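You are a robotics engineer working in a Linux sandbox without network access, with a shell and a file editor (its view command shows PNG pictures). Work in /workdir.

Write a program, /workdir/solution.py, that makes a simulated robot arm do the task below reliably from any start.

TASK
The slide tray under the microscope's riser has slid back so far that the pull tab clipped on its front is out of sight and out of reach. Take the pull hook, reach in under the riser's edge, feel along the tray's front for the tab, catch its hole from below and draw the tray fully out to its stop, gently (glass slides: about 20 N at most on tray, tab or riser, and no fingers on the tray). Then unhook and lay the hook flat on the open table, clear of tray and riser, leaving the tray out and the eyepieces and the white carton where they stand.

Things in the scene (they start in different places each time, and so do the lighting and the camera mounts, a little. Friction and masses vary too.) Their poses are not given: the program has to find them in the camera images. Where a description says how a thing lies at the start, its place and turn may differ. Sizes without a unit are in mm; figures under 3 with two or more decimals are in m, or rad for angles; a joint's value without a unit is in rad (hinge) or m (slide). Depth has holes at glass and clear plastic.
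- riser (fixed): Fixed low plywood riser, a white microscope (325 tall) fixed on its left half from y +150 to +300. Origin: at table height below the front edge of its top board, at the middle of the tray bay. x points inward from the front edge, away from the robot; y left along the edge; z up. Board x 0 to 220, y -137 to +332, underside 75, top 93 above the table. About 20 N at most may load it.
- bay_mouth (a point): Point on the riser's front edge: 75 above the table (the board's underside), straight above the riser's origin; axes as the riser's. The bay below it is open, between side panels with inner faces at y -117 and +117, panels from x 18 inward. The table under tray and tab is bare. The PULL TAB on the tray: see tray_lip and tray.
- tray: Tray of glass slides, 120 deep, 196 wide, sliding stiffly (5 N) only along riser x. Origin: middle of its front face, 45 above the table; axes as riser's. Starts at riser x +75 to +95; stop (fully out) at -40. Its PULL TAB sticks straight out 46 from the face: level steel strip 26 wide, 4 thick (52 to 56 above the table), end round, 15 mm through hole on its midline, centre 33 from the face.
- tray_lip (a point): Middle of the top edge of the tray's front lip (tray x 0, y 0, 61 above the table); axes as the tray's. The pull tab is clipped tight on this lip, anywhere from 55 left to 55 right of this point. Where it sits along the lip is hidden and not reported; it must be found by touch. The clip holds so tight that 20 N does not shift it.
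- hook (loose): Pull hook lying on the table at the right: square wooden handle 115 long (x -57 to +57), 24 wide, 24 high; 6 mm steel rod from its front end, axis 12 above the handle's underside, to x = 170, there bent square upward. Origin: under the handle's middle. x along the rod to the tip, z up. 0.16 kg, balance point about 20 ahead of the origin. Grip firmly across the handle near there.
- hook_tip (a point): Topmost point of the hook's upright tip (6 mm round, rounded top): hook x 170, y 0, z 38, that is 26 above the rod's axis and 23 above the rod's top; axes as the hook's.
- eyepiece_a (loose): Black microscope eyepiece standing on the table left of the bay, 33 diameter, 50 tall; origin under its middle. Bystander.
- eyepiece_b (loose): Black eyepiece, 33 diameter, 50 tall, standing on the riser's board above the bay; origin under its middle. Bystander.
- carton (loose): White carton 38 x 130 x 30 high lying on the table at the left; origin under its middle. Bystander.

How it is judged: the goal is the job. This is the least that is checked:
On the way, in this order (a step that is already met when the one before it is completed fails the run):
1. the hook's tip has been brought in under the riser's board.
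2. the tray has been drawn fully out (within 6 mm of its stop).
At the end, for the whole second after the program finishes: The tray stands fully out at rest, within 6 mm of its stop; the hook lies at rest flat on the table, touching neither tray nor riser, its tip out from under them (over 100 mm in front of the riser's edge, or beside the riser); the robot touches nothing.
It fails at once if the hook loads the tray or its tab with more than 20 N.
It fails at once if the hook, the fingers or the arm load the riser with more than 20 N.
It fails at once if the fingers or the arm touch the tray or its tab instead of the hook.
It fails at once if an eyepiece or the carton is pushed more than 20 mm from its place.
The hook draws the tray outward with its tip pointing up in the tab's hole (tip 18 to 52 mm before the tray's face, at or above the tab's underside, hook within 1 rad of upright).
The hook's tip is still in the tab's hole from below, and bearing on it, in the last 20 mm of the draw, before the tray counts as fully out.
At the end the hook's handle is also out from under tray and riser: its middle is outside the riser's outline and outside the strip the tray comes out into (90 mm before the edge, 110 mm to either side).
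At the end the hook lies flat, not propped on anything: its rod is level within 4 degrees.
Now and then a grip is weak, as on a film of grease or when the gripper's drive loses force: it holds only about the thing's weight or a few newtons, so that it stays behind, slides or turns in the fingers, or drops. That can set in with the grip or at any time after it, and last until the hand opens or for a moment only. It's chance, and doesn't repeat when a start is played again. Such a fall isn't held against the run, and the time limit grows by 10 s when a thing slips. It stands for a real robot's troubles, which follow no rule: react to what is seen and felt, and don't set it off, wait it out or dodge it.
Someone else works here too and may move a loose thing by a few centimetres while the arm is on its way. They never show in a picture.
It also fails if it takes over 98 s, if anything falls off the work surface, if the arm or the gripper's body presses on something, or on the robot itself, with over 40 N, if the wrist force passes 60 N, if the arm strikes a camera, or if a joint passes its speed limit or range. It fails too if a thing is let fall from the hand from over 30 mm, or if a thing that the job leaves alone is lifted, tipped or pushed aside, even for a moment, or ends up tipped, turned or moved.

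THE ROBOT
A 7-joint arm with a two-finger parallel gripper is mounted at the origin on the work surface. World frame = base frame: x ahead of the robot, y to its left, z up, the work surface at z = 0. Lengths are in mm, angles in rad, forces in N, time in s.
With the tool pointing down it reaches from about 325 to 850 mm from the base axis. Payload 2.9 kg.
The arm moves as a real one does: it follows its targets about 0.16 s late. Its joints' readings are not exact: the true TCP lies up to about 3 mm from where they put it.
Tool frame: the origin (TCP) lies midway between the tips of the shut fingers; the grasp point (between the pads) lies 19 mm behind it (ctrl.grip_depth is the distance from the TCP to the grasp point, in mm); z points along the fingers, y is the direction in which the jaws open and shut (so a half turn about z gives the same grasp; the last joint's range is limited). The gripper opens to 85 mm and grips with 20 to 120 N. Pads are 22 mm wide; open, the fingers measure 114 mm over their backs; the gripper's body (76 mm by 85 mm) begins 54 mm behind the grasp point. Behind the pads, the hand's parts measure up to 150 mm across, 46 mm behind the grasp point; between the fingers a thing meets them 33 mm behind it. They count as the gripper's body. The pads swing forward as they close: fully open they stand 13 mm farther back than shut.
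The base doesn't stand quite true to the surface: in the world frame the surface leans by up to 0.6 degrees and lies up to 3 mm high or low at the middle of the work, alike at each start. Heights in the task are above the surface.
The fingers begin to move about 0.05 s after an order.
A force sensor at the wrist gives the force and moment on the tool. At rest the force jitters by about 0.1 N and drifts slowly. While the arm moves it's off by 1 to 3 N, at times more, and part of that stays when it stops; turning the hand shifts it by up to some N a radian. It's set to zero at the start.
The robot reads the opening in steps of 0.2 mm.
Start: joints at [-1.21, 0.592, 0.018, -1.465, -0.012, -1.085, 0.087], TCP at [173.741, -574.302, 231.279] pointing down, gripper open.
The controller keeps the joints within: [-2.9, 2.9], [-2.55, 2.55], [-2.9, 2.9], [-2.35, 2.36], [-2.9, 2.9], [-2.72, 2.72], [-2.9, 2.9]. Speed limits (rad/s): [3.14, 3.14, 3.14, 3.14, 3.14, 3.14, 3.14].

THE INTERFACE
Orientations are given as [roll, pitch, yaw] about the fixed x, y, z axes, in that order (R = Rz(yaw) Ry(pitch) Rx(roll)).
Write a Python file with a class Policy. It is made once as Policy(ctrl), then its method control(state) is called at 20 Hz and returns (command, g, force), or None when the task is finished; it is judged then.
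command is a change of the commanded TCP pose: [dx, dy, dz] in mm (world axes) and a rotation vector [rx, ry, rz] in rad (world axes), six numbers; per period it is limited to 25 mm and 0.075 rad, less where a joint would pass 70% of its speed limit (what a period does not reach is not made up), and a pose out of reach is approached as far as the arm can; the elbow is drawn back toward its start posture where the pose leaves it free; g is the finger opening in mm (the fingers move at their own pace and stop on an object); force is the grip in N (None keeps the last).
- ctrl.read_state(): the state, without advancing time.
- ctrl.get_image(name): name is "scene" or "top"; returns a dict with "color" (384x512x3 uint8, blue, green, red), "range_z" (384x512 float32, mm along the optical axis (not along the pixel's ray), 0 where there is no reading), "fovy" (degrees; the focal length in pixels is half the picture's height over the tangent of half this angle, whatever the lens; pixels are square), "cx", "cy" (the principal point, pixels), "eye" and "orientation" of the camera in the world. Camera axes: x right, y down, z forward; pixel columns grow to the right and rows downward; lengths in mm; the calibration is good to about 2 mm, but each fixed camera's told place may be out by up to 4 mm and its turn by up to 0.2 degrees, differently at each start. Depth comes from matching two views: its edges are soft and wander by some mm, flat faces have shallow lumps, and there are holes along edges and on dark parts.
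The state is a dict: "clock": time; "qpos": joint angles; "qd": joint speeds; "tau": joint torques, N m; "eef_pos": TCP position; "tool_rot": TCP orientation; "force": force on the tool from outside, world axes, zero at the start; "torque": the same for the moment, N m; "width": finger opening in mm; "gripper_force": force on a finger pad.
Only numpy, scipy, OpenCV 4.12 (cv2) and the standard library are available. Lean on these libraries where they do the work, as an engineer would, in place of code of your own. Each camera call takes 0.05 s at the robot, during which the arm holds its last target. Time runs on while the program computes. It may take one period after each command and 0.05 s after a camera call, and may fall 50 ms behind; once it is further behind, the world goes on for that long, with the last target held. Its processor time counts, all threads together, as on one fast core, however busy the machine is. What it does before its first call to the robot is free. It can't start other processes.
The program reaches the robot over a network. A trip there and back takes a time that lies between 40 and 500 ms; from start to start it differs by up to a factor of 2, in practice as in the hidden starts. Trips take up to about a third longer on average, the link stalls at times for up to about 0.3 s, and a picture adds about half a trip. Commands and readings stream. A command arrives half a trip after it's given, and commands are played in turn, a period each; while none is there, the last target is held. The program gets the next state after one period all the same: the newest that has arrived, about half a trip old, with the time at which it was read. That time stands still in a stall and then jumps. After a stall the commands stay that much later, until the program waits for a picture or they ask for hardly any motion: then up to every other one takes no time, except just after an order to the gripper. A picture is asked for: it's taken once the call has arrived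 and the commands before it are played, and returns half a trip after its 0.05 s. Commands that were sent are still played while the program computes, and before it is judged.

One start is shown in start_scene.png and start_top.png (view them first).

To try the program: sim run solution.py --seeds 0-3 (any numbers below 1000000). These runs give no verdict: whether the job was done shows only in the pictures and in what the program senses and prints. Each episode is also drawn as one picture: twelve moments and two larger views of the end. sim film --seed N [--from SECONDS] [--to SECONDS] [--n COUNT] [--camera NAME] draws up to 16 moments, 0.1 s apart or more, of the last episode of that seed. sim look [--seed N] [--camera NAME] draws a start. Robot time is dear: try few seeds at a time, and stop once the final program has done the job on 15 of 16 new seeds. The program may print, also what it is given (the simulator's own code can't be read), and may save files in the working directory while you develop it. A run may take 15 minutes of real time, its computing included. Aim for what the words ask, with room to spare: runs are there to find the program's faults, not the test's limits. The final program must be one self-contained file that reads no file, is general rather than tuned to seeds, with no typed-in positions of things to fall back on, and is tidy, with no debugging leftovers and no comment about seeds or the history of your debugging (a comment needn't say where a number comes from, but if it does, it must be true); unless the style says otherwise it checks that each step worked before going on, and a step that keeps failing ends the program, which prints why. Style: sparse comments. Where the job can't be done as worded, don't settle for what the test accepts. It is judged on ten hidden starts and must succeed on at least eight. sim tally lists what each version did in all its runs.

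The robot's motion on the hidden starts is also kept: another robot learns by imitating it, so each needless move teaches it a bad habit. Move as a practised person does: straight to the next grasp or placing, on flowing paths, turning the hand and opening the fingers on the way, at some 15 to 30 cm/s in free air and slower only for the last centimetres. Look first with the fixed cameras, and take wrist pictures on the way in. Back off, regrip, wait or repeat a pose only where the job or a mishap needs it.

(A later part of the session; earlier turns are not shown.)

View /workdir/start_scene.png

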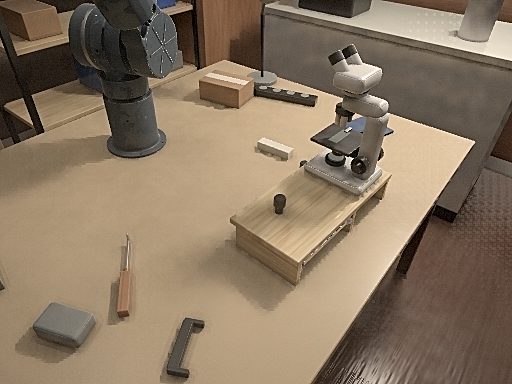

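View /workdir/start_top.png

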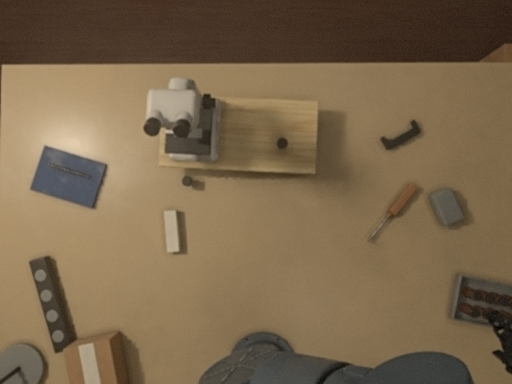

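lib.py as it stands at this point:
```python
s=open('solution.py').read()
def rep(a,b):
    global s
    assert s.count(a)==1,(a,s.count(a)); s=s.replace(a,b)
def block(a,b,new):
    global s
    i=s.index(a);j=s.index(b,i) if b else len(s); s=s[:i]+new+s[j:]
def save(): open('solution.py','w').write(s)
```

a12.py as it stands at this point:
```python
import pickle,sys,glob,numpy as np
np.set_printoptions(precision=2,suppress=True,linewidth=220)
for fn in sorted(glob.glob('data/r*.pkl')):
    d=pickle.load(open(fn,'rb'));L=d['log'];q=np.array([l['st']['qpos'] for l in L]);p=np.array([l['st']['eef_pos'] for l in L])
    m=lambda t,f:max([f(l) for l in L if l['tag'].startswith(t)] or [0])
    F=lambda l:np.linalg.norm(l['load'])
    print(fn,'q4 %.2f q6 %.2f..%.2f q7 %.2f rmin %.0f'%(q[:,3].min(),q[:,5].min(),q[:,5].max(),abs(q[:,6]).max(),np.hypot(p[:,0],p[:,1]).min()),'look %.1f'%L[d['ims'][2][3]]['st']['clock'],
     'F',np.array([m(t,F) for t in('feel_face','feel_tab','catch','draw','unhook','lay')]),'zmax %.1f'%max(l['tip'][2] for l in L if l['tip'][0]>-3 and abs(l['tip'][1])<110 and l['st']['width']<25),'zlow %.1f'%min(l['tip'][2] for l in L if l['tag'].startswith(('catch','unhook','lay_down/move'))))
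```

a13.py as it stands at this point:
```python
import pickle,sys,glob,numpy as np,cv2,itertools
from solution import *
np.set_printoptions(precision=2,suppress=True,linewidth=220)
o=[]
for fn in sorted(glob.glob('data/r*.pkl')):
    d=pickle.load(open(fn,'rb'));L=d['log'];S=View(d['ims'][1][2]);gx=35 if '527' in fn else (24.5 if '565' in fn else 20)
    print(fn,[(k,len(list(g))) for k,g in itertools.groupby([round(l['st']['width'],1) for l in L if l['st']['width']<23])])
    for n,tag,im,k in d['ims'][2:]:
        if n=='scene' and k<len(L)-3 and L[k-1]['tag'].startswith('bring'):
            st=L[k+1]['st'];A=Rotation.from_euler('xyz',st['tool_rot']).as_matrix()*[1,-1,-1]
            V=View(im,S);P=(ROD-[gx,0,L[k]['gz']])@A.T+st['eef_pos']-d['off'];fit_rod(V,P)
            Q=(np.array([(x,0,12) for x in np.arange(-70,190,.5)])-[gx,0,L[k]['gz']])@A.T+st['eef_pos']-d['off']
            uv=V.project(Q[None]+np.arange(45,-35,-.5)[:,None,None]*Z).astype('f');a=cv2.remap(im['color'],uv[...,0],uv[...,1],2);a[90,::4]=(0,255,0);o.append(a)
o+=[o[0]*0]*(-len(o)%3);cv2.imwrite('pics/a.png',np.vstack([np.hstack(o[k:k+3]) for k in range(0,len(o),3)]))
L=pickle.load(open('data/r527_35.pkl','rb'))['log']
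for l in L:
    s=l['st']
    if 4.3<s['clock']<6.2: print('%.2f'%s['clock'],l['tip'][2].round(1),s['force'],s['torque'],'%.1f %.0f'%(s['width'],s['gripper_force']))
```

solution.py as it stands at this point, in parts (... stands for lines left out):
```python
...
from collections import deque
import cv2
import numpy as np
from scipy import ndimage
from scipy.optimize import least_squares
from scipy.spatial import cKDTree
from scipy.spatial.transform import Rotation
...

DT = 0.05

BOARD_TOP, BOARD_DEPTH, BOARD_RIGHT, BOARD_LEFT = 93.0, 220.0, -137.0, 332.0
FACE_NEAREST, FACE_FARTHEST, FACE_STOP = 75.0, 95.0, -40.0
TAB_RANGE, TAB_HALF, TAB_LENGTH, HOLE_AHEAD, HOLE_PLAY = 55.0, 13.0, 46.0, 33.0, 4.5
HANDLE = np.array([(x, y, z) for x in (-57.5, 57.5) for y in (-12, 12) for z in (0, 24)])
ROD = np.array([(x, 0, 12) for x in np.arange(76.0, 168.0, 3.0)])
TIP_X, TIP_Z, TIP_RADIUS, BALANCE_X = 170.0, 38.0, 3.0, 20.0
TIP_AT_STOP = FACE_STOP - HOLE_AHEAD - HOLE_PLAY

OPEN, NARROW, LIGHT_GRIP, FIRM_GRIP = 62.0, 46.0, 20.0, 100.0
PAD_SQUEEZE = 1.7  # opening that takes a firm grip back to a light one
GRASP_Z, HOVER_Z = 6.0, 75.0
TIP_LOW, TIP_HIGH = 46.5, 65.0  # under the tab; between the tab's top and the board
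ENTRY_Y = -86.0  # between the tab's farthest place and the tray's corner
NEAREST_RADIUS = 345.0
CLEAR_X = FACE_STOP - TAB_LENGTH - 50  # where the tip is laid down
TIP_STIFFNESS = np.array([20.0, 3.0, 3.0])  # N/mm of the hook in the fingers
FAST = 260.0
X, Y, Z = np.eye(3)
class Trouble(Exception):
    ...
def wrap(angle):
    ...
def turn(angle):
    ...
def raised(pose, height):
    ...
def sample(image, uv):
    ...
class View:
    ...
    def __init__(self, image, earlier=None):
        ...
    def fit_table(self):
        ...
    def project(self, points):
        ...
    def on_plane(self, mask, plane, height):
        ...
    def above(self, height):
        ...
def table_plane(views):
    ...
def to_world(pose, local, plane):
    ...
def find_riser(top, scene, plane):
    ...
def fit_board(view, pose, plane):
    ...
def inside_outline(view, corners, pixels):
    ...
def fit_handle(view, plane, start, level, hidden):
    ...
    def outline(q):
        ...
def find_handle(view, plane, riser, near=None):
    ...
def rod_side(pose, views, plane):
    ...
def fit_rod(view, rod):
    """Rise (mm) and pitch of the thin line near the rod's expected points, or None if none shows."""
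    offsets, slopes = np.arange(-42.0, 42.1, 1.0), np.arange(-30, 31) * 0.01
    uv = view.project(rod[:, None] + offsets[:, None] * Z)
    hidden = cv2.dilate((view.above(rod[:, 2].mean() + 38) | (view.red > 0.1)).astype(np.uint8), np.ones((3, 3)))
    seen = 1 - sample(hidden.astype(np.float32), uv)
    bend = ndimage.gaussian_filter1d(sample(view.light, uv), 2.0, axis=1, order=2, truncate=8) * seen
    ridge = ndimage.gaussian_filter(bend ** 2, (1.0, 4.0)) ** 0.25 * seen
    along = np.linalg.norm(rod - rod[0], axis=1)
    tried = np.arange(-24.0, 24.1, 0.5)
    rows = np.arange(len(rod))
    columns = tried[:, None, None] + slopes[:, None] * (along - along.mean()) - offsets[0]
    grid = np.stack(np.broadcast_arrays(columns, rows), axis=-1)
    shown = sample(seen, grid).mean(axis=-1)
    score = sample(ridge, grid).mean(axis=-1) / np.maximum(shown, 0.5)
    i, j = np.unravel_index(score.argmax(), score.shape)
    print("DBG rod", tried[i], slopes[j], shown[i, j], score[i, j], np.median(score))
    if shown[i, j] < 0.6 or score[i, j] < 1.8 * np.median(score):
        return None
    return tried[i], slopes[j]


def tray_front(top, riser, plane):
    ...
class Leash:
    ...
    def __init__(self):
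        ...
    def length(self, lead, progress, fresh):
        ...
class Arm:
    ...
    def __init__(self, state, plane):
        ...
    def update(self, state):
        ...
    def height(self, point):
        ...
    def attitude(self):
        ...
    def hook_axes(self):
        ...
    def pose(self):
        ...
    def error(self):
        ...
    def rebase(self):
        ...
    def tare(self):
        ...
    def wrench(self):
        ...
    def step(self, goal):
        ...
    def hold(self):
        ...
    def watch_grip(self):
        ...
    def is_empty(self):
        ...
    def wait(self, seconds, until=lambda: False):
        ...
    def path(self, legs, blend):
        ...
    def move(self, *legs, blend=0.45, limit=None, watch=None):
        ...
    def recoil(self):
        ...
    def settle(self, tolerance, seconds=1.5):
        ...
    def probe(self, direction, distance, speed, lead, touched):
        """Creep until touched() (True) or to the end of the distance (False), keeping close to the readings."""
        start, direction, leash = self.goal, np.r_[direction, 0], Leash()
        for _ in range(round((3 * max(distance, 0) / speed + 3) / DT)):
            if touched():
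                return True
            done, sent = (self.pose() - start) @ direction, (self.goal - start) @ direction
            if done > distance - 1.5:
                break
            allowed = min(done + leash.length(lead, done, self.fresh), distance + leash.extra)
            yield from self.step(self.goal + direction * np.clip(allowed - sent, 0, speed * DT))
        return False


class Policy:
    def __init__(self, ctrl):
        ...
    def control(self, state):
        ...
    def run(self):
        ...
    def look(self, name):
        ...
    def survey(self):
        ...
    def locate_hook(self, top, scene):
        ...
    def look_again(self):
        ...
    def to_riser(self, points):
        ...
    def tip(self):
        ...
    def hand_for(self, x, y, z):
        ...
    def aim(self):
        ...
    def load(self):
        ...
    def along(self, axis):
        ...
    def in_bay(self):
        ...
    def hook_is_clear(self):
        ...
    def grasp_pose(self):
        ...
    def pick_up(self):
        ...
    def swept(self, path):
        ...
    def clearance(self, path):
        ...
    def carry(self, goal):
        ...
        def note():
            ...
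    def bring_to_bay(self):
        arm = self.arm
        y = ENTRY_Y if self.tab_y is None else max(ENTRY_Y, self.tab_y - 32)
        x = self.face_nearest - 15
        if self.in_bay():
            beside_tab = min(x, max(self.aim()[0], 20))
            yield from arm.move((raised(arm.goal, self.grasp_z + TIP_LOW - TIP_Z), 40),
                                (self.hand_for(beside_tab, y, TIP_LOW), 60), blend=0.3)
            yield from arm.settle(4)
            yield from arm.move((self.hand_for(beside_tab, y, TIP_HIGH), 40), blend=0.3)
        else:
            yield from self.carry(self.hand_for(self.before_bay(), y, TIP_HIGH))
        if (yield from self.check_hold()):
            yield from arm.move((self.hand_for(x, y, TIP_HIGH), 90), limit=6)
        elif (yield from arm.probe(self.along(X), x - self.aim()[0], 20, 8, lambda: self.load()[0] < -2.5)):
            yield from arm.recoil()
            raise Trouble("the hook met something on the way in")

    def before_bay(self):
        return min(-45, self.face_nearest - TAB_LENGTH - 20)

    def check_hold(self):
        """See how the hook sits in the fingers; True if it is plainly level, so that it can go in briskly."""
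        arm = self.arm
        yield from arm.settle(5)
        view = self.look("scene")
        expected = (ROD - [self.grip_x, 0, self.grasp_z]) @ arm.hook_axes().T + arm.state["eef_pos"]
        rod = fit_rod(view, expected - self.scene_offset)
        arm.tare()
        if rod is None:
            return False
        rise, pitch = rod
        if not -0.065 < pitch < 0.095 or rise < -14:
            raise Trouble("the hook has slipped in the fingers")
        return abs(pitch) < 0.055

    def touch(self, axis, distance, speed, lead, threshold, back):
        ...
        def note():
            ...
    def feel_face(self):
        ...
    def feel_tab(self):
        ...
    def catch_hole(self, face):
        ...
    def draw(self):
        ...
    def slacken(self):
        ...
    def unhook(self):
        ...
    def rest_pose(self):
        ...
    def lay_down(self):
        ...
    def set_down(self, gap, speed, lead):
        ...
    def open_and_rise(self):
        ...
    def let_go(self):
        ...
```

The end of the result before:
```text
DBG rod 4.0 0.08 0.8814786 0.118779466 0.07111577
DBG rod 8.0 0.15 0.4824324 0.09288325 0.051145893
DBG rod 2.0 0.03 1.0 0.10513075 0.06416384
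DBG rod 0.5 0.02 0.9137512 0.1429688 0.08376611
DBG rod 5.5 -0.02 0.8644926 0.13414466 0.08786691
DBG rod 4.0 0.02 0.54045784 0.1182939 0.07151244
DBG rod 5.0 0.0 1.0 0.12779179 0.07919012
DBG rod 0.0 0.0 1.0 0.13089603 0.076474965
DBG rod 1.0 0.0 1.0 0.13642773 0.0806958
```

```bash
cd /workdir; python3 - <<'E'
from lib import *
rep("shown[i, j] < 0.6 or score[i, j] < 1.8 *","shown[i, j] < 0.7 or score[i, j] < 1.35 *")
rep("if not -0.065 < pitch < 0.095 or rise < -14","if abs(pitch) > 0.065 or rise < -14")
rep("abs(pitch) < 0.055","abs(pitch) < 0.045")
rep("distance + leash.extra)","distance + min(leash.extra, 3))")
save()
E
cat solution.py wrap.txt > dev.py; rm data/r*; sim run dev.py --seeds 116,100,101,102,104,105; python3 a12.py
```

```text
seed 116: ran (37.36 s, 0.05 s of it while the program computed)
  peaks (forces smoothed over 0.04 s; joint_speed as a share of its limit): {'wrist_N': 16.14, 'joint_speed': 0.21}
  printed:
    DBG hover [ 0.434 -1.362] [ 379.105 -249.424    6.      -1.483]
    DBG rod 0.0 0.0 1.0 0.12043103 0.07211023
    DBG stop 0.35301282634405595 5.531626541985833 5.219665063662281
    DBG front -42.14422
    DBG end [-140.195 -103.476]
    Done: the tray is out and the hook lies on the table.
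    key 527_35 riser [527.873  35.974   0.175] tab 8.896485964059652 hook0 [ 376.03  -214.559    4.8  ]
seed 100: ran (34.39 s, 0.05 s of it while the program computed)
  peaks (forces smoothed over 0.04 s; joint_speed as a share of its limit): {'wrist_N': 9.93, 'joint_speed': 0.18}
  printed:
    DBG hover [-5.01  -0.645] [ 447.832 -381.328    6.       0.146]
    DBG rod -1.5 0.01 0.92533284 0.1556899 0.09692483
    DBG stop -5.3038213925096755 5.195547260587108 4.801848387094116
    DBG front -40.194267
    DBG end [-133.995  -94.037]
    Done: the tray is out and the hook lies on the table.
    key 580_6 riser [580.368   6.107  -0.182] tab 11.090683235355907 hook0 [ 428.046 -384.246    0.146]
seed 101: ran (38.23 s, 0.13 s of it while the program computed)
  peaks (forces smoothed over 0.04 s; joint_speed as a share of its limit): {'wrist_N': 13.1, 'joint_speed': 0.19}
  printed:
    DBG hover [0.093 0.58 ] [ 423.589 -413.468    6.       0.295]
    DBG rod 2.5 0.02 1.0 0.1257524 0.07252053
    DBG stop 1.4767762737631358 5.409068188403023 4.9456662310223445
    DBG front -40.934113
    DBG end [-142.3     40.345]
    Done: the tray is out and the hook lies on the table.
    key 681_49 riser [681.078  49.05    0.035] tab 41.98695360627988 hook0 [ 404.451 -419.279    0.295]
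seed 102: ran (39.59 s, 0.07 s of it while the program computed)
  peaks (forces smoothed over 0.04 s; joint_speed as a share of its limit): {'wrist_N': 10.7, 'joint_speed': 0.24}; upsets: ['hook was moved 26 mm at 1.9 s']
  printed:
    DBG hover [-23.639   7.751] [ 395.124 -444.648    6.       0.885]
    DBG rod 6.0 0.0 0.9955224 0.126983 0.07322977
    DBG stop -0.4007573318657478 5.05345824135065 4.600800984932895
    DBG front -41.369896
    DBG end [-142.579  -74.136]
    Done: the tray is out and the hook lies on the table.
    key 598_106 riser [598.382 106.929  -0.076] tab -9.122904116324364 hook0 [ 382.457 -460.126    0.885]
seed 104: ran (39.86 s)
  peaks (forces smoothed over 0.04 s; joint_speed as a share of its limit): {'wrist_N': 9.03, 'joint_speed': 0.2}
  printed:
    DBG hover [0.058 0.138] [ 494.546 -333.4      6.       0.531]
    DBG rod 0.0 0.0 1.0 0.13190608 0.07953798
    DBG stop 2.458882606648757 5.122757505624879 4.885973324561722
    DBG front -42.599136
    DBG end [-137.971   20.202]
    Done: the tray is out and the hook lies on the table.
    key 656_39 riser [656.718  39.943  -0.149] tab 23.833598598468356 hook0 [ 477.299 -343.527    0.531]
seed 105: ran (36.81 s, 0.06 s of it while the program computed)
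  peaks (forces smoothed over 0.04 s; joint_speed as a share of its limit): {'wrist_N': 9.65, 'joint_speed': 0.17}; upsets: ['hook was moved 29 mm at 2.1 s']
  printed:
    DBG hover [23.641 16.982] [ 432.773 -217.673    6.      -1.185]
    DBG rod 9.5 0.06 1.0 0.14281546 0.08516431
    DBG stop -5.76626315018089 5.132097447086604 4.876428958705137
    DBG front -41.260437
    DBG end [-132.712 -133.113]
    Done: the tray is out and the hook lies on the table.
    key 592_68 riser [592.446  68.227   0.001] tab -41.48949488655485 hook0 [ 425.241 -199.146    5.098]
seed 100 drawn, picture: /workdir/pics/film_45_100.png
seed 101 drawn, picture: /workdir/pics/film_45_101.png
seed 102 drawn, picture: /workdir/pics/film_45_102.png
seed 104 drawn, picture: /workdir/pics/film_45_104.png
seed 105 drawn, picture: /workdir/pics/film_45_105.png
seed 116 drawn, picture: /workdir/pics/film_45_116.png
6 run
data/r527_35.pkl q4 -2.31 q6 -1.09..-0.18 q7 0.87 rmin 305 look 2.5 F [ 5.82 10.18  0.91  7.71  9.83  1.92] zmax 67.0 zlow 44.6
data/r580_6.pkl q4 -2.21 q6 -1.08..-0.25 q7 0.73 rmin 338 look 2.6 F [5.79 8.8  1.24 7.45 9.9  2.75] zmax 67.4 zlow 45.5
data/r592_68.pkl q4 -2.22 q6 -1.08..-0.25 q7 0.77 rmin 339 look 2.6 F [5.59 9.37 1.21 7.67 9.51 2.33] zmax 66.9 zlow 45.0
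data/r598_106.pkl q4 -2.19 q6 -1.09..-0.25 q7 1.56 rmin 339 look 3.1 F [ 5.66  8.73  1.15  7.22 10.27  2.06] zmax 67.1 zlow 45.3
data/r656_39.pkl q4 -2.13 q6 -1.08..-0.29 q7 0.92 rmin 387 look 3.2 F [5.79 8.83 0.77 7.4  8.85 1.97] zmax 68.1 zlow 41.4
data/r681_49.pkl q4 -2.11 q6 -1.09..-0.30 q7 0.87 rmin 397 look 2.7 F [ 5.21  8.59  0.93  8.   13.22  2.82] zmax 67.0 zlow 41.5
```

```bash
cd /workdir; sed -i '/^L=pickle/,$d' a13.py; python3 a13.py
```

View /workdir/pics/a.png

```text
data/r527_35.pkl [(22.9, 1), (22.4, 1), (22.2, 1), (21.8, 563), (22.4, 1)]
DBG rod 0.0 0.0 1.0 0.12028649 0.071884945
data/r580_6.pkl [(22.7, 1), (22.2, 1), (22.0, 1), (21.6, 506)]
DBG rod -1.0 0.0 0.925832 0.15566954 0.09690783
data/r592_68.pkl [(22.9, 1), (22.4, 1), (22.0, 1), (21.8, 556)]
DBG rod 11.0 0.07 1.0 0.142784 0.08399847
data/r598_106.pkl [(22.7, 1), (22.4, 2), (22.0, 1), (21.8, 580)]
DBG rod 6.5 -0.01 0.9944209 0.12691283 0.07336668
data/r656_39.pkl [(22.7, 2), (22.2, 1), (21.6, 587)]
DBG rod -1.5 0.01 1.0 0.13176577 0.07978219
data/r681_49.pkl [(22.7, 1), (22.2, 1), (22.0, 1), (21.6, 575)]
DBG rod 2.5 0.02 1.0 0.12571481 0.07258191
```

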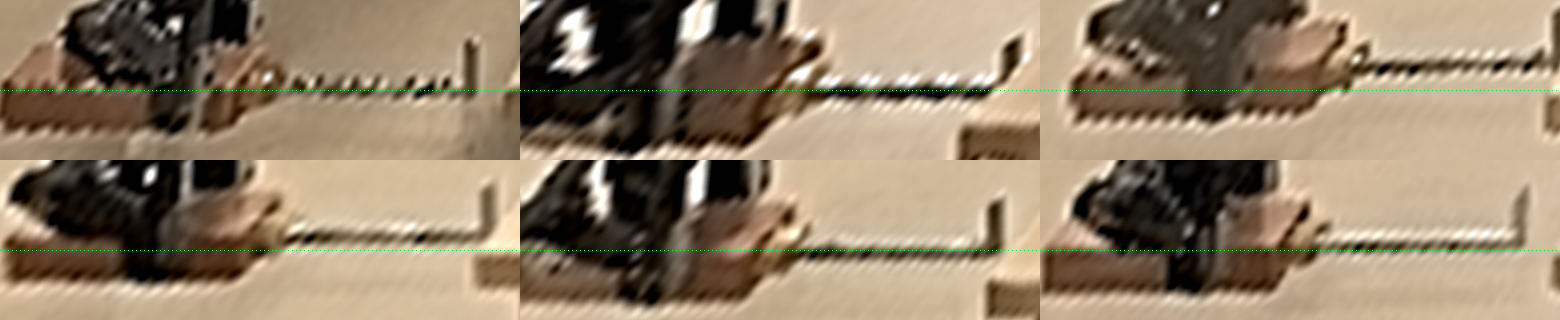

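```bash
cd /workdir; python3 - <<'E'
from lib import *
rep("abs(pitch) > 0.065","abs(pitch) > 0.09")
rep("abs(pitch) < 0.045","abs(pitch) < 0.055")
rep("np.arange(76.0, 168.0, 3.0)","np.arange(81.0, 166.0, 3.0)")
block("        if (yield from self.check_hold()):","    def before_bay",'''        if not (yield from self.check_hold()):
            past_edge = min(x, 12) - self.aim()[0]
            if (yield from arm.probe(self.along(X), past_edge, 20, 8, lambda: self.load()[0] < -2.5)):
                yield from arm.recoil()
                raise Trouble("the hook met something on the way in")
        yield from arm.move((self.hand_for(x, y, TIP_HIGH), 90), limit=6)

''')
block("    def before_bay","    def check_hold","")
rep("self.hand_for(self.before_bay(), y, TIP_HIGH)","self.hand_for(min(-45, self.face_nearest - TAB_LENGTH - 20), y, TIP_HIGH)")
save()
E
sed -i '/print("DBG/d' solution.py; python3 a13.py >/dev/null; cat solution.py; awk 'length>120' solution.py
```

```text
"""Draw the slide tray out from under the riser with the pull hook.

Poses are (x, y, height above the table, yaw). Tip positions are in the riser's frame.
"""
from collections import deque

import cv2
import numpy as np
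from scipy import ndimage
from scipy.optimize import least_squares
from scipy.spatial import cKDTree
from scipy.spatial.transform import Rotation

cv2.setNumThreads(1)

DT = 0.05

BOARD_TOP, BOARD_DEPTH, BOARD_RIGHT, BOARD_LEFT = 93.0, 220.0, -137.0, 332.0
FACE_NEAREST, FACE_FARTHEST, FACE_STOP = 75.0, 95.0, -40.0
TAB_RANGE, TAB_HALF, TAB_LENGTH, HOLE_AHEAD, HOLE_PLAY = 55.0, 13.0, 46.0, 33.0, 4.5
HANDLE = np.array([(x, y, z) for x in (-57.5, 57.5) for y in (-12, 12) for z in (0, 24)])
ROD = np.array([(x, 0, 12) for x in np.arange(81.0, 166.0, 3.0)])
TIP_X, TIP_Z, TIP_RADIUS, BALANCE_X = 170.0, 38.0, 3.0, 20.0
TIP_AT_STOP = FACE_STOP - HOLE_AHEAD - HOLE_PLAY

OPEN, NARROW, LIGHT_GRIP, FIRM_GRIP = 62.0, 46.0, 20.0, 100.0
PAD_SQUEEZE = 1.7  # opening that takes a firm grip back to a light one
GRASP_Z, HOVER_Z = 6.0, 75.0
TIP_LOW, TIP_HIGH = 46.5, 65.0  # under the tab; between the tab's top and the board
ENTRY_Y = -86.0  # between the tab's farthest place and the tray's corner
NEAREST_RADIUS = 345.0
CLEAR_X = FACE_STOP - TAB_LENGTH - 50  # where the tip is laid down
TIP_STIFFNESS = np.array([20.0, 3.0, 3.0])  # N/mm of the hook in the fingers
FAST = 260.0
X, Y, Z = np.eye(3)


class Trouble(Exception):
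    """A step did not work."""


def wrap(angle):
    return (angle + np.pi) % (2 * np.pi) - np.pi


def turn(angle):
    c, s = np.cos(angle), np.sin(angle)
    return np.array([[c, -s, 0], [s, c, 0], [0, 0, 1]])


def raised(pose, height):
    return np.r_[pose[:2], height, pose[3]]


def sample(image, uv):
    return ndimage.map_coordinates(image, [uv[..., 1], uv[..., 0]], order=1, mode="nearest")


class View:
    """One picture, with heights taken above the table as it shows in that camera."""

    def __init__(self, image, earlier=None):
        depth = image["range_z"]
        self.eye = np.asarray(image["eye"], float)
        self.rot = Rotation.from_euler("xyz", image["orientation"]).as_matrix()
        self.focal = depth.shape[0] / 2 / np.tan(np.radians(image["fovy"]) / 2)
        self.centre = np.array([image["cx"], image["cy"]])
        self.valid = depth > 0
        if earlier is None:
            v, u = np.indices(depth.shape)
            rays = np.dstack([(u - image["cx"]) / self.focal, (v - image["cy"]) / self.focal, np.ones(u.shape)])
            self.rays = (rays @ self.rot.T).astype(np.float32)
        else:
            self.rays = earlier.rays
        self.points = self.rays * depth[..., None] + self.eye.astype(np.float32)
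        self.plane = self.fit_table() if earlier is None else earlier.plane
        a, b, c = self.plane.astype(np.float32)
        self.height = self.points[..., 2] - a * self.points[..., 0] - b * self.points[..., 1] - c
        self.table = self.valid & (np.abs(self.height) < 6)
        blue, self.light, red = cv2.split(np.log(cv2.GaussianBlur(image["color"].astype(np.float32), (0, 0), 0.6) + 6))
        self.warm = red - blue
        self.red = red - 1.3 * self.light + 0.3 * blue
        self.red -= np.median(self.red[::4, ::4][self.table[::4, ::4]])
        weight = (self.table & (np.abs(self.red) < 0.08)).astype(np.float32)
        self.red -= cv2.blur(self.red * weight, (41, 41)) / (cv2.blur(weight, (41, 41)) + 0.02)
        self.light -= np.median(self.light[::4, ::4][self.table[::4, ::4]])
        self.black = (self.light < -0.7) & (self.red < 0.08)

    def fit_table(self):
        p = self.points[::3, ::3][self.valid[::3, ::3]].astype(float)
        p = p[(np.abs(p[:, 2]) < 35) & (np.hypot(p[:, 0], p[:, 1]) < 900) & (p[:, 0] > 150)]
        design = np.c_[p[:, :2], np.ones(len(p))]
        keep = np.ones(len(p), bool)
        for _ in range(5):
            plane = np.linalg.lstsq(design[keep], p[keep, 2], rcond=None)[0]
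            error = p[:, 2] - design @ plane
            keep = np.abs(error) < 2.5 * error[keep].std()
        return plane

    def project(self, points):
        p = (points - self.eye) @ self.rot
        return p[..., :2] / p[..., 2:] * self.focal + self.centre

    def on_plane(self, mask, plane, height):
        """Where the masked pixels' rays meet a level above the table."""
        normal = np.array([-plane[0], -plane[1], 1.0])
        rays = self.rays[mask]
        return self.eye + rays * ((plane[2] + height - self.eye @ normal) / (rays @ normal))[:, None]

    def above(self, height):
        mask = (self.valid & (self.height > height)).astype(np.uint8)
        return cv2.morphologyEx(mask, cv2.MORPH_OPEN, np.ones((3, 3))).astype(bool)


def table_plane(views):
    """The lean comes from depth; depth's offset is larger than the table's, so the height is the nominal one."""
    lean = np.mean([v.plane[:2] for v in views], axis=0)
    return np.r_[lean, -lean @ np.median(views[0].points[views[0].table][:, :2], axis=0)]


def to_world(pose, local, plane):
    """Points of a thing that stands on the table at (x, y, yaw)."""
    p = local @ turn(pose[2]).T + [pose[0], pose[1], 0]
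    p[..., 2] += p[..., :2] @ plane[:2] + plane[2]
    return p


def find_riser(top, scene, plane):
    level = (top.valid & (np.abs(top.height - BOARD_TOP) < 12)).astype(np.uint8)
    level = cv2.morphologyEx(level, cv2.MORPH_CLOSE, np.ones((3, 3)))
    level = cv2.morphologyEx(level, cv2.MORPH_OPEN, np.ones((3, 3)))
    count, labels, stats, _ = cv2.connectedComponentsWithStats(level)
    if count < 2 or stats[1:, cv2.CC_STAT_AREA].max() < 3000:
        raise Trouble("the riser's board is not in the picture")
    points = top.on_plane(labels == 1 + np.argmax(stats[1:, cv2.CC_STAT_AREA]), plane, BOARD_TOP)
    yaw = np.radians((cv2.minAreaRect(points[:, :2].astype(np.float32))[2] + 45) % 90 - 45)
    local = points @ turn(yaw)
    origin = [np.percentile(local[:, 0], [1, 99]).mean() - BOARD_DEPTH / 2,
              np.percentile(local[:, 1], 0.3) - 5 - BOARD_RIGHT, 0]
    from_top = fit_board(top, np.r_[(turn(yaw) @ origin)[:2], yaw], plane)
    from_scene = fit_board(scene, from_top, plane)
    if np.hypot(*(from_scene - from_top)[:2]) > 16 or abs(from_scene[2] - from_top[2]) > 0.02:
        return from_top
    return 0.75 * from_top + 0.25 * from_scene


def fit_board(view, pose, plane):
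    """Move the board's front, back and right edges onto the colour edges near them."""
    along_y, along_x = np.arange(-130.0, 130.0, 5.0), np.arange(8.0, 214.0, 5.0)
    edges = [(np.c_[0 * along_y, along_y], (1, 0)), (np.c_[0 * along_y + BOARD_DEPTH, along_y], (1, 0)),
             (np.c_[along_x, 0 * along_x + BOARD_RIGHT], (0, 1))]
    shifts = np.arange(-12.0, 12.1, 0.75)
    channels = [view.light, 3 * view.warm]
    pivot = pose + turn(pose[2])[:, 0] * BOARD_DEPTH / 2
    best = (-1.0, pose)
    for yaw in pose[2] + np.arange(-0.028, 0.029, 0.004):
        trial = np.r_[(pivot - turn(yaw)[:, 0] * BOARD_DEPTH / 2)[:2], yaw]
        strength = []
        for points, normal in edges:
            grid = points[:, None] + shifts[:, None] * normal
            uv = view.project(to_world(trial, np.dstack([grid, np.full(grid.shape[:2], BOARD_TOP)]), plane))
            slope = [ndimage.uniform_filter1d(np.gradient(sample(c, uv), axis=1), 7, axis=0) for c in channels]
            strength.append(np.sqrt(np.hypot(*slope)).mean(axis=0))
        in_x, in_y = strength[0] + strength[1], strength[2]
        if in_x.max() + in_y.max() > best[0]:
            best = (in_x.max() + in_y.max(), trial + turn(yaw) @ [shifts[in_x.argmax()], shifts[in_y.argmax()], 0])
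    return best[1]


def inside_outline(view, corners, pixels):
    """Soft mask of a convex body's outline at the given pixels."""
    uv = view.project(corners)
    hull = uv[cv2.convexHull(uv.astype(np.float32), returnPoints=False)[:, 0]]
    side = np.roll(hull, -1, axis=0) - hull
    normal = np.c_[side[:, 1], -side[:, 0]] / np.linalg.norm(side, axis=1)[:, None]
    distance = (pixels @ normal.T - (hull * normal).sum(axis=1)).max(axis=1)
    return 0.5 - 0.5 * np.tanh(distance / 1.3)


def fit_handle(view, plane, start, level, hidden):
    """Fit the handle's outline to the pixels of the given redness; also gives the overlap and the share in view."""
    uv = view.project(to_world(start, HANDLE, plane))
    size = np.array(view.red.shape[::-1])
    lo, hi = np.clip(uv.min(axis=0) - 12, 0, size - 2).astype(int), np.clip(uv.max(axis=0) + 13, 2, size).astype(int)
    window = np.s_[lo[1]:hi[1], lo[0]:hi[0]]
    seen = ~hidden[window].ravel()
    target = np.clip((view.red[window].ravel()[seen] / level - 0.35) / 0.55, 0, 1)
    pixels = np.mgrid[window][::-1].reshape(2, -1).T.astype(float)
    scale = np.array([1, 1, 0.01])

    def outline(q):
        return inside_outline(view, to_world(start + q * scale, HANDLE, plane), pixels)

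    q = least_squares(lambda q: np.r_[outline(q)[seen] - target, 0.02 * q], np.zeros(3),
                      x_scale=5.0, max_nfev=20, ftol=1e-3).x
    model = outline(q)
    overlap = np.minimum(model[seen], target).sum() / max(np.maximum(model[seen], target).sum(), 1)
    return start + q * scale, overlap, model[seen].sum() / max(model.sum(), 1)


def find_handle(view, plane, riser, near=None):
    """Pose of the handle lying on the table (its yaw up to a half turn), or None."""
    x, y = np.moveaxis((view.points[..., :2] - riser[:2]) @ turn(riser[2])[:2, :2], -1, 0)
    other = view.above(48) | (view.valid & (x > -5) & (y > BOARD_RIGHT - 10))
    hidden = cv2.dilate((other | view.black).astype(np.uint8), np.ones((3, 3))).astype(bool)
    pale = (view.red > 0.04) & (view.height > 11)  # glare takes most of the colour away
    red = ((view.red > 0.1) | pale) & ~other & view.valid & (view.height > -8)
    red = cv2.morphologyEx(red.astype(np.uint8), cv2.MORPH_OPEN, np.ones((3, 3)))
    _, labels, stats, _ = cv2.connectedComponentsWithStats(cv2.dilate(red, np.ones((9, 9))))
    best = (0.0, None)
    for k in np.flatnonzero((stats[:, cv2.CC_STAT_AREA] > 300) & (stats[:, cv2.CC_STAT_AREA] < 4000)):
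        blob = (labels == k) & (red > 0) & view.valid
        if blob.sum() < 60 or not 5 < np.median(view.height[blob]) < 32:
            continue
        xy = view.on_plane(blob, plane, 12)[:, :2]
        middle = xy.mean(axis=0)
        spread, axes = np.linalg.eigh(np.cov(xy.T))
        if not (16 < spread[1] ** 0.5 < 50 and spread[0] ** 0.5 < 18 and middle[0] > 120 and np.hypot(*middle) < 900):
            continue
        if near is not None and np.hypot(*(middle - near)) > 300:
            continue
        start = np.r_[middle, np.arctan2(axes[1, 1], axes[0, 1])]
        pose, overlap, shown = fit_handle(view, plane, start, np.percentile(view.red[blob], 40), hidden)
        if overlap > 0.55 and shown > 0.5 and overlap * shown > best[0]:
            best = (overlap * shown, pose)
    return best[1]


def rod_side(pose, views, plane):
    """Positive if the rod leaves the handle along the pose's x, negative if it leaves the other end."""
    total = 0.0
    for sign, p in ((1, pose), (-1, pose + [0, 0, np.pi])):
        strip = to_world(p, ROD[:, None] + np.arange(-12.0, 12.1, 1.5)[:, None] * Y, plane)
        for view in views:
            ridge = np.abs(np.diff(sample(view.light, view.project(strip)), 2, axis=1)).sum(axis=1)
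            total += sign * np.percentile(ridge, 35)
    return total


def fit_rod(view, rod):
    """Rise (mm) and pitch of the thin line near the rod's expected points, or None if none shows."""
    offsets, slopes = np.arange(-42.0, 42.1, 1.0), np.arange(-30, 31) * 0.01
    uv = view.project(rod[:, None] + offsets[:, None] * Z)
    hidden = cv2.dilate((view.above(rod[:, 2].mean() + 38) | (view.red > 0.1)).astype(np.uint8), np.ones((3, 3)))
    seen = 1 - sample(hidden.astype(np.float32), uv)
    bend = ndimage.gaussian_filter1d(sample(view.light, uv), 2.0, axis=1, order=2, truncate=8) * seen
    ridge = ndimage.gaussian_filter(bend ** 2, (1.0, 4.0)) ** 0.25 * seen
    along = np.linalg.norm(rod - rod[0], axis=1)
    tried = np.arange(-24.0, 24.1, 0.5)
    rows = np.arange(len(rod))
    columns = tried[:, None, None] + slopes[:, None] * (along - along.mean()) - offsets[0]
    grid = np.stack(np.broadcast_arrays(columns, rows), axis=-1)
    shown = sample(seen, grid).mean(axis=-1)
    score = sample(ridge, grid).mean(axis=-1) / np.maximum(shown, 0.5)
    i, j = np.unravel_index(score.argmax(), score.shape)
    if shown[i, j] < 0.7 or score[i, j] < 1.35 * np.median(score):
        return None
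    return tried[i], slopes[j]


def tray_front(top, riser, plane):
    """Riser x of the tray's front as depth shows it (glass gives no reading), or None if the arm hides it."""
    x, y = np.meshgrid(np.arange(-70.0, -4.0), np.arange(-90.0, 91.0, 4.0))
    uv = top.project(to_world(riser, np.dstack([x, y, np.full(x.shape, 55.0)]), plane))
    free = sample(top.above(110).astype(np.float32), uv).max(axis=1) == 0
    if free.sum() < 20:
        return None
    covered = sample((~top.valid | (top.height > 25)).astype(np.float32), uv)
    return -4 - np.median(covered[free].sum(axis=1))


class Leash:
    """How far a command may run ahead of the readings; it lengthens while joint friction holds the arm still."""

    def __init__(self):
        self.recent, self.extra = deque(maxlen=12), 0.0

    def length(self, lead, progress, fresh):
        if fresh:
            self.recent.append(progress)
            stuck = len(self.recent) == self.recent.maxlen and progress - self.recent[0] < 1.2
            self.extra = np.clip(self.extra + (0.12 if stuck else -0.05), 0, 10)
        return lead + self.extra


class Arm:
    """Motion primitives. Each is a generator that yields one command a period."""

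    def __init__(self, state, plane):
        self.state, self.plane = state, plane
        self.lean = Rotation.from_rotvec([plane[1], -plane[0], 0])
        self.opening, self.grip = state["width"], LIGHT_GRIP
        self.holding = False
        self.firm_by, self.firm_widths = np.inf, []
        self.gave_way = self.over_things = False
        self.fresh = True
        self.wrenches = deque([np.zeros(6)], maxlen=5)
        self.zero = np.zeros(6)
        self.goal = np.r_[0, 0, 0, state["tool_rot"][2]]
        self.rebase()

    def update(self, state):
        self.fresh = state["clock"] > self.state["clock"]
        self.state = state
        if self.fresh:
            self.wrenches.append(np.r_[state["force"], state["torque"]])

    def height(self, point):
        return point[2] - point[:2] @ self.plane[:2] - self.plane[2]

    def attitude(self):
        return Rotation.from_euler("xyz", self.state["tool_rot"])

    def hook_axes(self):
        return self.attitude().as_matrix() * [1, -1, -1]

    def pose(self):
        p = self.state["eef_pos"]
        return np.r_[p[:2], self.height(p), self.goal[3] + wrap(self.state["tool_rot"][2] - self.goal[3])]

    def error(self):
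        return np.linalg.norm((self.pose() - self.goal) * [1, 1, 1, 150])
< truncated lines 323-520 >
...p, self.riser, self.plane)
            if front is not None and front > FACE_STOP + 12:
                self.tray_out = False
                self.face_nearest = max(self.face_nearest, front - 4)
            if self.locate_hook(top, scene):
                return
            angle = -0.4 if arm.goal[1] > -0.6 * arm.goal[0] else 0.4
            aside = np.r_[turn(angle)[:2, :2] @ arm.goal[:2], 160, arm.goal[3] + angle]
            aside[:2] *= min(1, 400 / np.hypot(*aside[:2]))
            yield from arm.move((raised(arm.goal, 130), FAST), (aside, FAST))
            yield from arm.settle(10)
        raise Trouble("the hook is not in the pictures")

    # Frames

    def to_riser(self, points):
        return (np.asarray(points)[..., :2] - self.riser[:2]) @ turn(self.riser[2])[:2, :2]

    def tip(self):
        """Where the joints put the hook's tip."""
        p = self.arm.state["eef_pos"] + self.arm.hook_axes() @ [self.reach, 0, TIP_Z - self.grasp_z]
        return np.r_[self.to_riser(p), self.arm.height(p)]

    def hand_for(self, x, y, z):
        xy = self.riser[:2] + turn(self.riser[2])[:2, :2] @ [x - self.reach, y]
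        return np.r_[xy, z - TIP_Z + self.grasp_z, self.riser[2]]

    def aim(self):
        """Where the tip has been sent."""
        goal = self.arm.goal
        return np.r_[self.to_riser(goal[:2] + self.reach * turn(goal[3])[:2, 0]), goal[2] + TIP_Z - self.grasp_z]

    def load(self):
        """Force on the hook in riser axes; sideways it is read from the moment, which is the quieter signal."""
        force, moment = self.arm.wrench().reshape(2, 3) @ turn(self.riser[2])
        return np.array([force[0], 1000 * moment[2] / self.reach, force[2]])

    def along(self, axis):
        return turn(self.riser[2]) @ axis

    def in_bay(self):
        x, y, _ = self.aim()
        return abs(y) < 115 and x > min(-15, self.face_nearest - TAB_LENGTH - 15)

    def hook_is_clear(self):
        ends = self.to_riser(to_world(self.hook, np.array([HANDLE[0], X * TIP_X]), self.plane))
        return ends[:, 0].max() < CLEAR_X + 24

    # Steps

    def grasp_pose(self):
        """The shorter way round, unless that winds the last joint far beyond what the elbow can make up."""
        xy = self.hook[:2] + self.grip_x * turn(self.hook[2])[:2, 0]
        bearing = np.arctan2(xy[1], xy[0])
        yaw = self.arm.goal[3] + wrap(self.hook[2] - self.arm.goal[3])
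        if abs(yaw - bearing) > 3.2:
            yaw = bearing + wrap(yaw - bearing)
        return np.r_[xy, GRASP_Z, yaw]

    def pick_up(self):
        arm = self.arm
        arm.opening = OPEN
        yield from arm.move((raised(self.grasp_pose(), HOVER_Z), FAST))
        seen = find_handle(self.look("scene"), self.plane, self.riser, self.hook[:2])
        if seen is not None:
            self.hook = np.r_[(seen + self.scene_offset)[:2], self.hook[2] + wrap(2 * (seen[2] - self.hook[2])) / 2]
        if arm.error() > 20:
            yield from arm.settle(12)
        arm.tare()
        grasp = self.grasp_pose()
        fingers = grasp[:2] + np.outer([-1, 1], turn(grasp[3])[:2, 1]) * (OPEN / 2 + 7)
        if self.clutter.query(fingers)[0].min() < 20:
            arm.opening = NARROW
        if seen is not None:
            yield from arm.move((raised(grasp, 45), 150), (raised(grasp, 28), 130), (grasp, 60), blend=0.35, limit=12)
        else:
            yield from arm.move((raised(grasp, 30), 130))
            yield from arm.settle(4)
            if (yield from arm.probe(-Z, 30 - GRASP_Z, 10, 3.5, lambda: arm.wrench()[2] > 4)):
                yield from arm.recoil()
                raise Trouble("a finger came down on something")
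        yield from arm.settle(7)
        arm.opening = 0.0
        yield from arm.wait(0.15)
        yield from arm.step(raised(grasp, GRASP_Z + 2))  # the pads swing forward as they close
        yield from arm.wait(1.0, lambda: arm.state["gripper_force"] > 0.4 * LIGHT_GRIP and arm.state["width"] < 25)
        if arm.is_empty() or arm.state["width"] > 25.5:
            raise Trouble("the fingers did not close on the handle")
        self.grasp_z = arm.pose()[2]
        arm.hold()

    def swept(self, path):
        """Points along the hook at each pose of a path."""
        heading = np.c_[np.cos(path[:, 3]), np.sin(path[:, 3])]
        return path[:, None, :2] + np.array([-75, -35, 0, 40, 80, 115, self.reach])[:, None] * heading[:, None]

    def clearance(self, path):
        """Least distance of hook and hand from riser and tray along a path, less any shortfall of reach."""
        least = np.hypot(path[:, 0], path[:, 1]).min() - NEAREST_RADIUS + 50
        p = self.to_riser(self.swept(path))
        radius = np.array([15, 15, 50, 15, 3, 3, 3])
        for lo, hi in (((0, BOARD_RIGHT), (BOARD_DEPTH, BOARD_LEFT)),
                       ((self.face_nearest - TAB_LENGTH, -100), (BOARD_DEPTH, 100))):
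            least = min(least, (np.linalg.norm(p - np.clip(p, lo, hi), axis=-1) - radius).min())
        return least

    def carry(self, goal):
        """Take the hook round the riser's corner, low unless it has to pass over something."""
        arm = self.arm
        lifted = raised(arm.goal, self.grasp_z + 32)
        best = None
        for back in (0, 25, 50, 75, 100, 130):
            for share in (0.6, 0.35, 0.85):
                via = lifted + (goal - lifted) * [0.6, 0.6, 0, share] - np.r_[self.along(X) * back, 0]
                path = arm.path([(via, FAST), (goal, FAST)], 0.55)
                score = min(self.clearance(path), 30) - 0.02 * back - 2 * abs(share - 0.6)
                if best is None or score > best[0]:
                    best = (score, via, path)
            if best[0] > 25:
                break
        _, via, path = best
        if self.clutter.query(self.swept(path))[0].min() < 35:
            lifted[2] = via[2] = self.grasp_z + 60

        def note():
            arm.over_things = self.clutter.query(self.swept(arm.goal[None]))[0].min() < 20

        try:
            yield from arm.move((lifted, 130), (via, FAST), (goal, 0.8 * FAST), blend=0.55, watch=note)
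        finally:
            arm.over_things = False

    def bring_to_bay(self):
        arm = self.arm
        y = ENTRY_Y if self.tab_y is None else max(ENTRY_Y, self.tab_y - 32)
        x = self.face_nearest - 15
        if self.in_bay():
            beside_tab = min(x, max(self.aim()[0], 20))
            yield from arm.move((raised(arm.goal, self.grasp_z + TIP_LOW - TIP_Z), 40),
                                (self.hand_for(beside_tab, y, TIP_LOW), 60), blend=0.3)
            yield from arm.settle(4)
            yield from arm.move((self.hand_for(beside_tab, y, TIP_HIGH), 40), blend=0.3)
        else:
            yield from self.carry(self.hand_for(min(-45, self.face_nearest - TAB_LENGTH - 20), y, TIP_HIGH))
        if not (yield from self.check_hold()):
            past_edge = min(x, 12) - self.aim()[0]
            if (yield from arm.probe(self.along(X), past_edge, 20, 8, lambda: self.load()[0] < -2.5)):
                yield from arm.recoil()
                raise Trouble("the hook met something on the way in")
        yield from arm.move((self.hand_for(x, y, TIP_HIGH), 90), limit=6)

    def check_hold(self):
        """See how the hook sits in the fingers; True if it is plainly level, so that it can go in briskly."""
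        arm = self.arm
        yield from arm.settle(5)
        view = self.look("scene")
        expected = (ROD - [self.grip_x, 0, self.grasp_z]) @ arm.hook_axes().T + arm.state["eef_pos"]
        rod = fit_rod(view, expected - self.scene_offset)
        arm.tare()
        if rod is None:
            return False
        rise, pitch = rod
        if abs(pitch) > 0.09 or rise < -14:
            raise Trouble("the hook has slipped in the fingers")
        return abs(pitch) < 0.055

    def touch(self, axis, distance, speed, lead, threshold, back):
        """Feel forward along a riser axis and back off; gives the tip's places while it bore, or None."""
        arm = self.arm
        if not (yield from arm.probe(self.along(axis), distance, speed, lead, lambda: self.load() @ axis < -threshold)):
            return None
        readings = []

        def note():
            force = -self.load() @ axis
            if force > threshold:
                readings.append(self.tip() @ axis - force / (TIP_STIFFNESS @ axis))

        note()
        clear = arm.goal + np.r_[self.along(axis) * (self.tip() @ axis - back - self.aim() @ axis), 0]
        yield from arm.move((clear, 70), blend=0.15, watch=note)
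        for _ in range(40):
            note()
            if self.tip() @ axis < readings[0] - 0.4 * back:
                break
            yield from arm.step(arm.goal)
        return readings

    def feel_face(self):
        for _ in range(3):
            distance = FACE_FARTHEST + 18 - self.aim()[0]
            speed, lead = (12, 5.5) if distance < 75 else (18, 7.5)
            readings = yield from self.touch(X, distance, speed, lead, 1.5, 23)
            if readings is None:
                break
            if len(readings) > 2:
                face = max(readings) + TIP_RADIUS
                self.face_nearest = face
                return face
        raise Trouble("did not feel the tray's front")

    def feel_tab(self):
        for _ in range(3):
            readings = yield from self.touch(Y, TAB_RANGE + 2 - self.aim()[1], 20, 8, 0.7, 8)
            if readings is None:
                break
            if len(readings) > 2:
                self.tab_y = np.median(readings[:4]) + TIP_RADIUS + TAB_HALF
                return
        self.tab_y = None
        raise Trouble("did not feel the tab")

    def catch_hole(self, face):
        arm = self.arm
        for dx, dy in ((0, 0), (0, -4), (0, 4), (-4, 0), (4, 0)):
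            hole = np.array([face - HOLE_AHEAD + dx, self.tab_y + dy])
            yield from arm.move((self.hand_for(*self.aim()[:2], TIP_LOW), 45),
                                (self.hand_for(*hole, TIP_LOW), 50), blend=0.25, limit=14)
            yield from arm.wait(2.0, lambda: np.hypot(*(self.tip()[:2] - hole)) < 1.5)
            if arm.wrench()[2] > 4:
                raise Trouble("the handle drags on the table")
            arm.tare()
            blocked = yield from arm.probe(Z, TIP_HIGH - TIP_LOW, 16, 5.5, lambda: self.load()[2] < -2)
            if not blocked and self.tip()[2] > TIP_HIGH - 4:
                return
        raise Trouble("did not find the tab's hole")

    def draw(self):
        arm = self.arm
        start = self.tip()[0]
        stop = TIP_AT_STOP
        pulls, speed, firm_readings, leash = [], 0.0, 0, Leash()
        for _ in range(round(25 / DT)):
            x, (pull, side, _) = self.tip()[0], self.load()
            if pull > 4:
                self.face_nearest = max(min(self.face_nearest, x + HOLE_AHEAD + HOLE_PLAY), FACE_STOP)
            sliding = np.median(pulls[-40:]) if len(pulls) > 4 else 6.0
            if arm.fresh:
                firm_readings = firm_readings + 1 if pull > sliding + 2 and x < stop + 18 else 0
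                if start - x > HOLE_PLAY + 6:
                    pulls.append(pull)
            if firm_readings > 1:
                self.tray_out = True
                self.face_nearest = FACE_STOP
                return
            if pull > 13:
                yield from arm.recoil()
                raise Trouble("the tray jams")
            if len(pulls) > 5 and max(pulls[-5:]) < 3.2:
                raise Trouble("the tray does not follow the hand")
            if x < stop - 22:
                break
            speed = min(speed + 4, np.clip(2.5 * (self.aim()[0] - stop - 13), 7, 50))
            lead = leash.length(4 + 0.6 * max(x - stop - 13, 0), -x, arm.fresh)
            advance = 0 if firm_readings else np.clip(lead - (x - self.aim()[0]), 0, speed * DT)
            give = np.clip(side - np.clip(side, -1, 1), -4, 4) * 0.025
            yield from arm.step(arm.goal + np.r_[self.along(give * Y - advance * X), 0])
        raise Trouble("did not feel the tray's stop")

    def slacken(self):
        pose = self.hand_for(self.tip()[0] + HOLE_PLAY - 1, *self.aim()[1:])
        yield from self.arm.move((pose, 90), blend=0.05)
        yield from self.arm.wait(0.5, lambda: self.load()[0] < 3)

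    def unhook(self):
        arm = self.arm
        yield from self.slacken()
        yield from arm.move((self.hand_for(*self.aim()[:2], TIP_LOW), 50), blend=0.25, limit=14)
        if not (yield from arm.wait(2.0, lambda: self.tip()[2] < TIP_LOW + 4)):
            raise Trouble("the tip does not come out of the hole")

    def rest_pose(self):
        """Drawn back from the tray as far as the arm's reach allows, then turned to the right for the remainder."""
        y = np.clip(self.aim()[1], -170, TAB_RANGE)
        for x in np.arange(CLEAR_X, TIP_AT_STOP, 5):
            pose = self.hand_for(x, y, TIP_LOW)
            if np.hypot(*pose[:2]) > NEAREST_RADIUS:
                break
        return pose - [0, 0, 0, np.arccos(1 - (x - CLEAR_X) / self.reach)]

    def lay_down(self):
        arm = self.arm
        rest = self.rest_pose()
        if abs(self.aim()[1]) < 115:
            yield from arm.move((raised(arm.goal, rest[2]), 25), (rest, 130))
        else:
            yield from self.carry(rest)
        yield from self.set_down(2.5, 10, 3.5)
        yield from self.open_and_rise()

    def set_down(self, gap, speed, lead):
        """Lower the hook in a light grip, which yields if it meets the table early."""
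        arm = self.arm
        arm.holding = False
        self.hook = np.r_[arm.goal[:2] - self.grip_x * turn(arm.goal[3])[:2, 0], arm.goal[3]]
        yield from arm.wait(1.0, lambda: arm.error() < 8 or arm.is_empty())
        if arm.state["gripper_force"] > 0.8 * FIRM_GRIP:
            arm.opening = arm.state["width"] + PAD_SQUEEZE
        distance = max(arm.goal[2] - self.grasp_z - gap, 0)
        if (yield from arm.probe(-Z, distance, speed, lead, lambda: arm.wrench()[2] > 4 or arm.is_empty())):
            arm.opening = OPEN
            yield from arm.step(raised(arm.goal, arm.pose()[2] + 3))

    def open_and_rise(self):
        arm = self.arm
        arm.opening, arm.grip = OPEN, LIGHT_GRIP
        yield from arm.wait(1.0, lambda: not 19 < arm.state["width"] < 26)
        yield from arm.move((raised(arm.goal, max(arm.goal[2], HOVER_Z + 15)), 200))

    def let_go(self):
        """After a mishap, leave the hook on the table and the open hand above it."""
        arm = self.arm
        if arm.holding:
            arm.holding = False
            if not arm.is_empty():
                if self.in_bay() and self.load()[0] > 1.5:
                    yield from self.slacken()
                yield from arm.move((raised(arm.goal, min(arm.goal[2], self.grasp_z + 26)), 120), blend=0.25)
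            yield from self.set_down(4, 14, 4.5)
        yield from self.open_and_rise()
```

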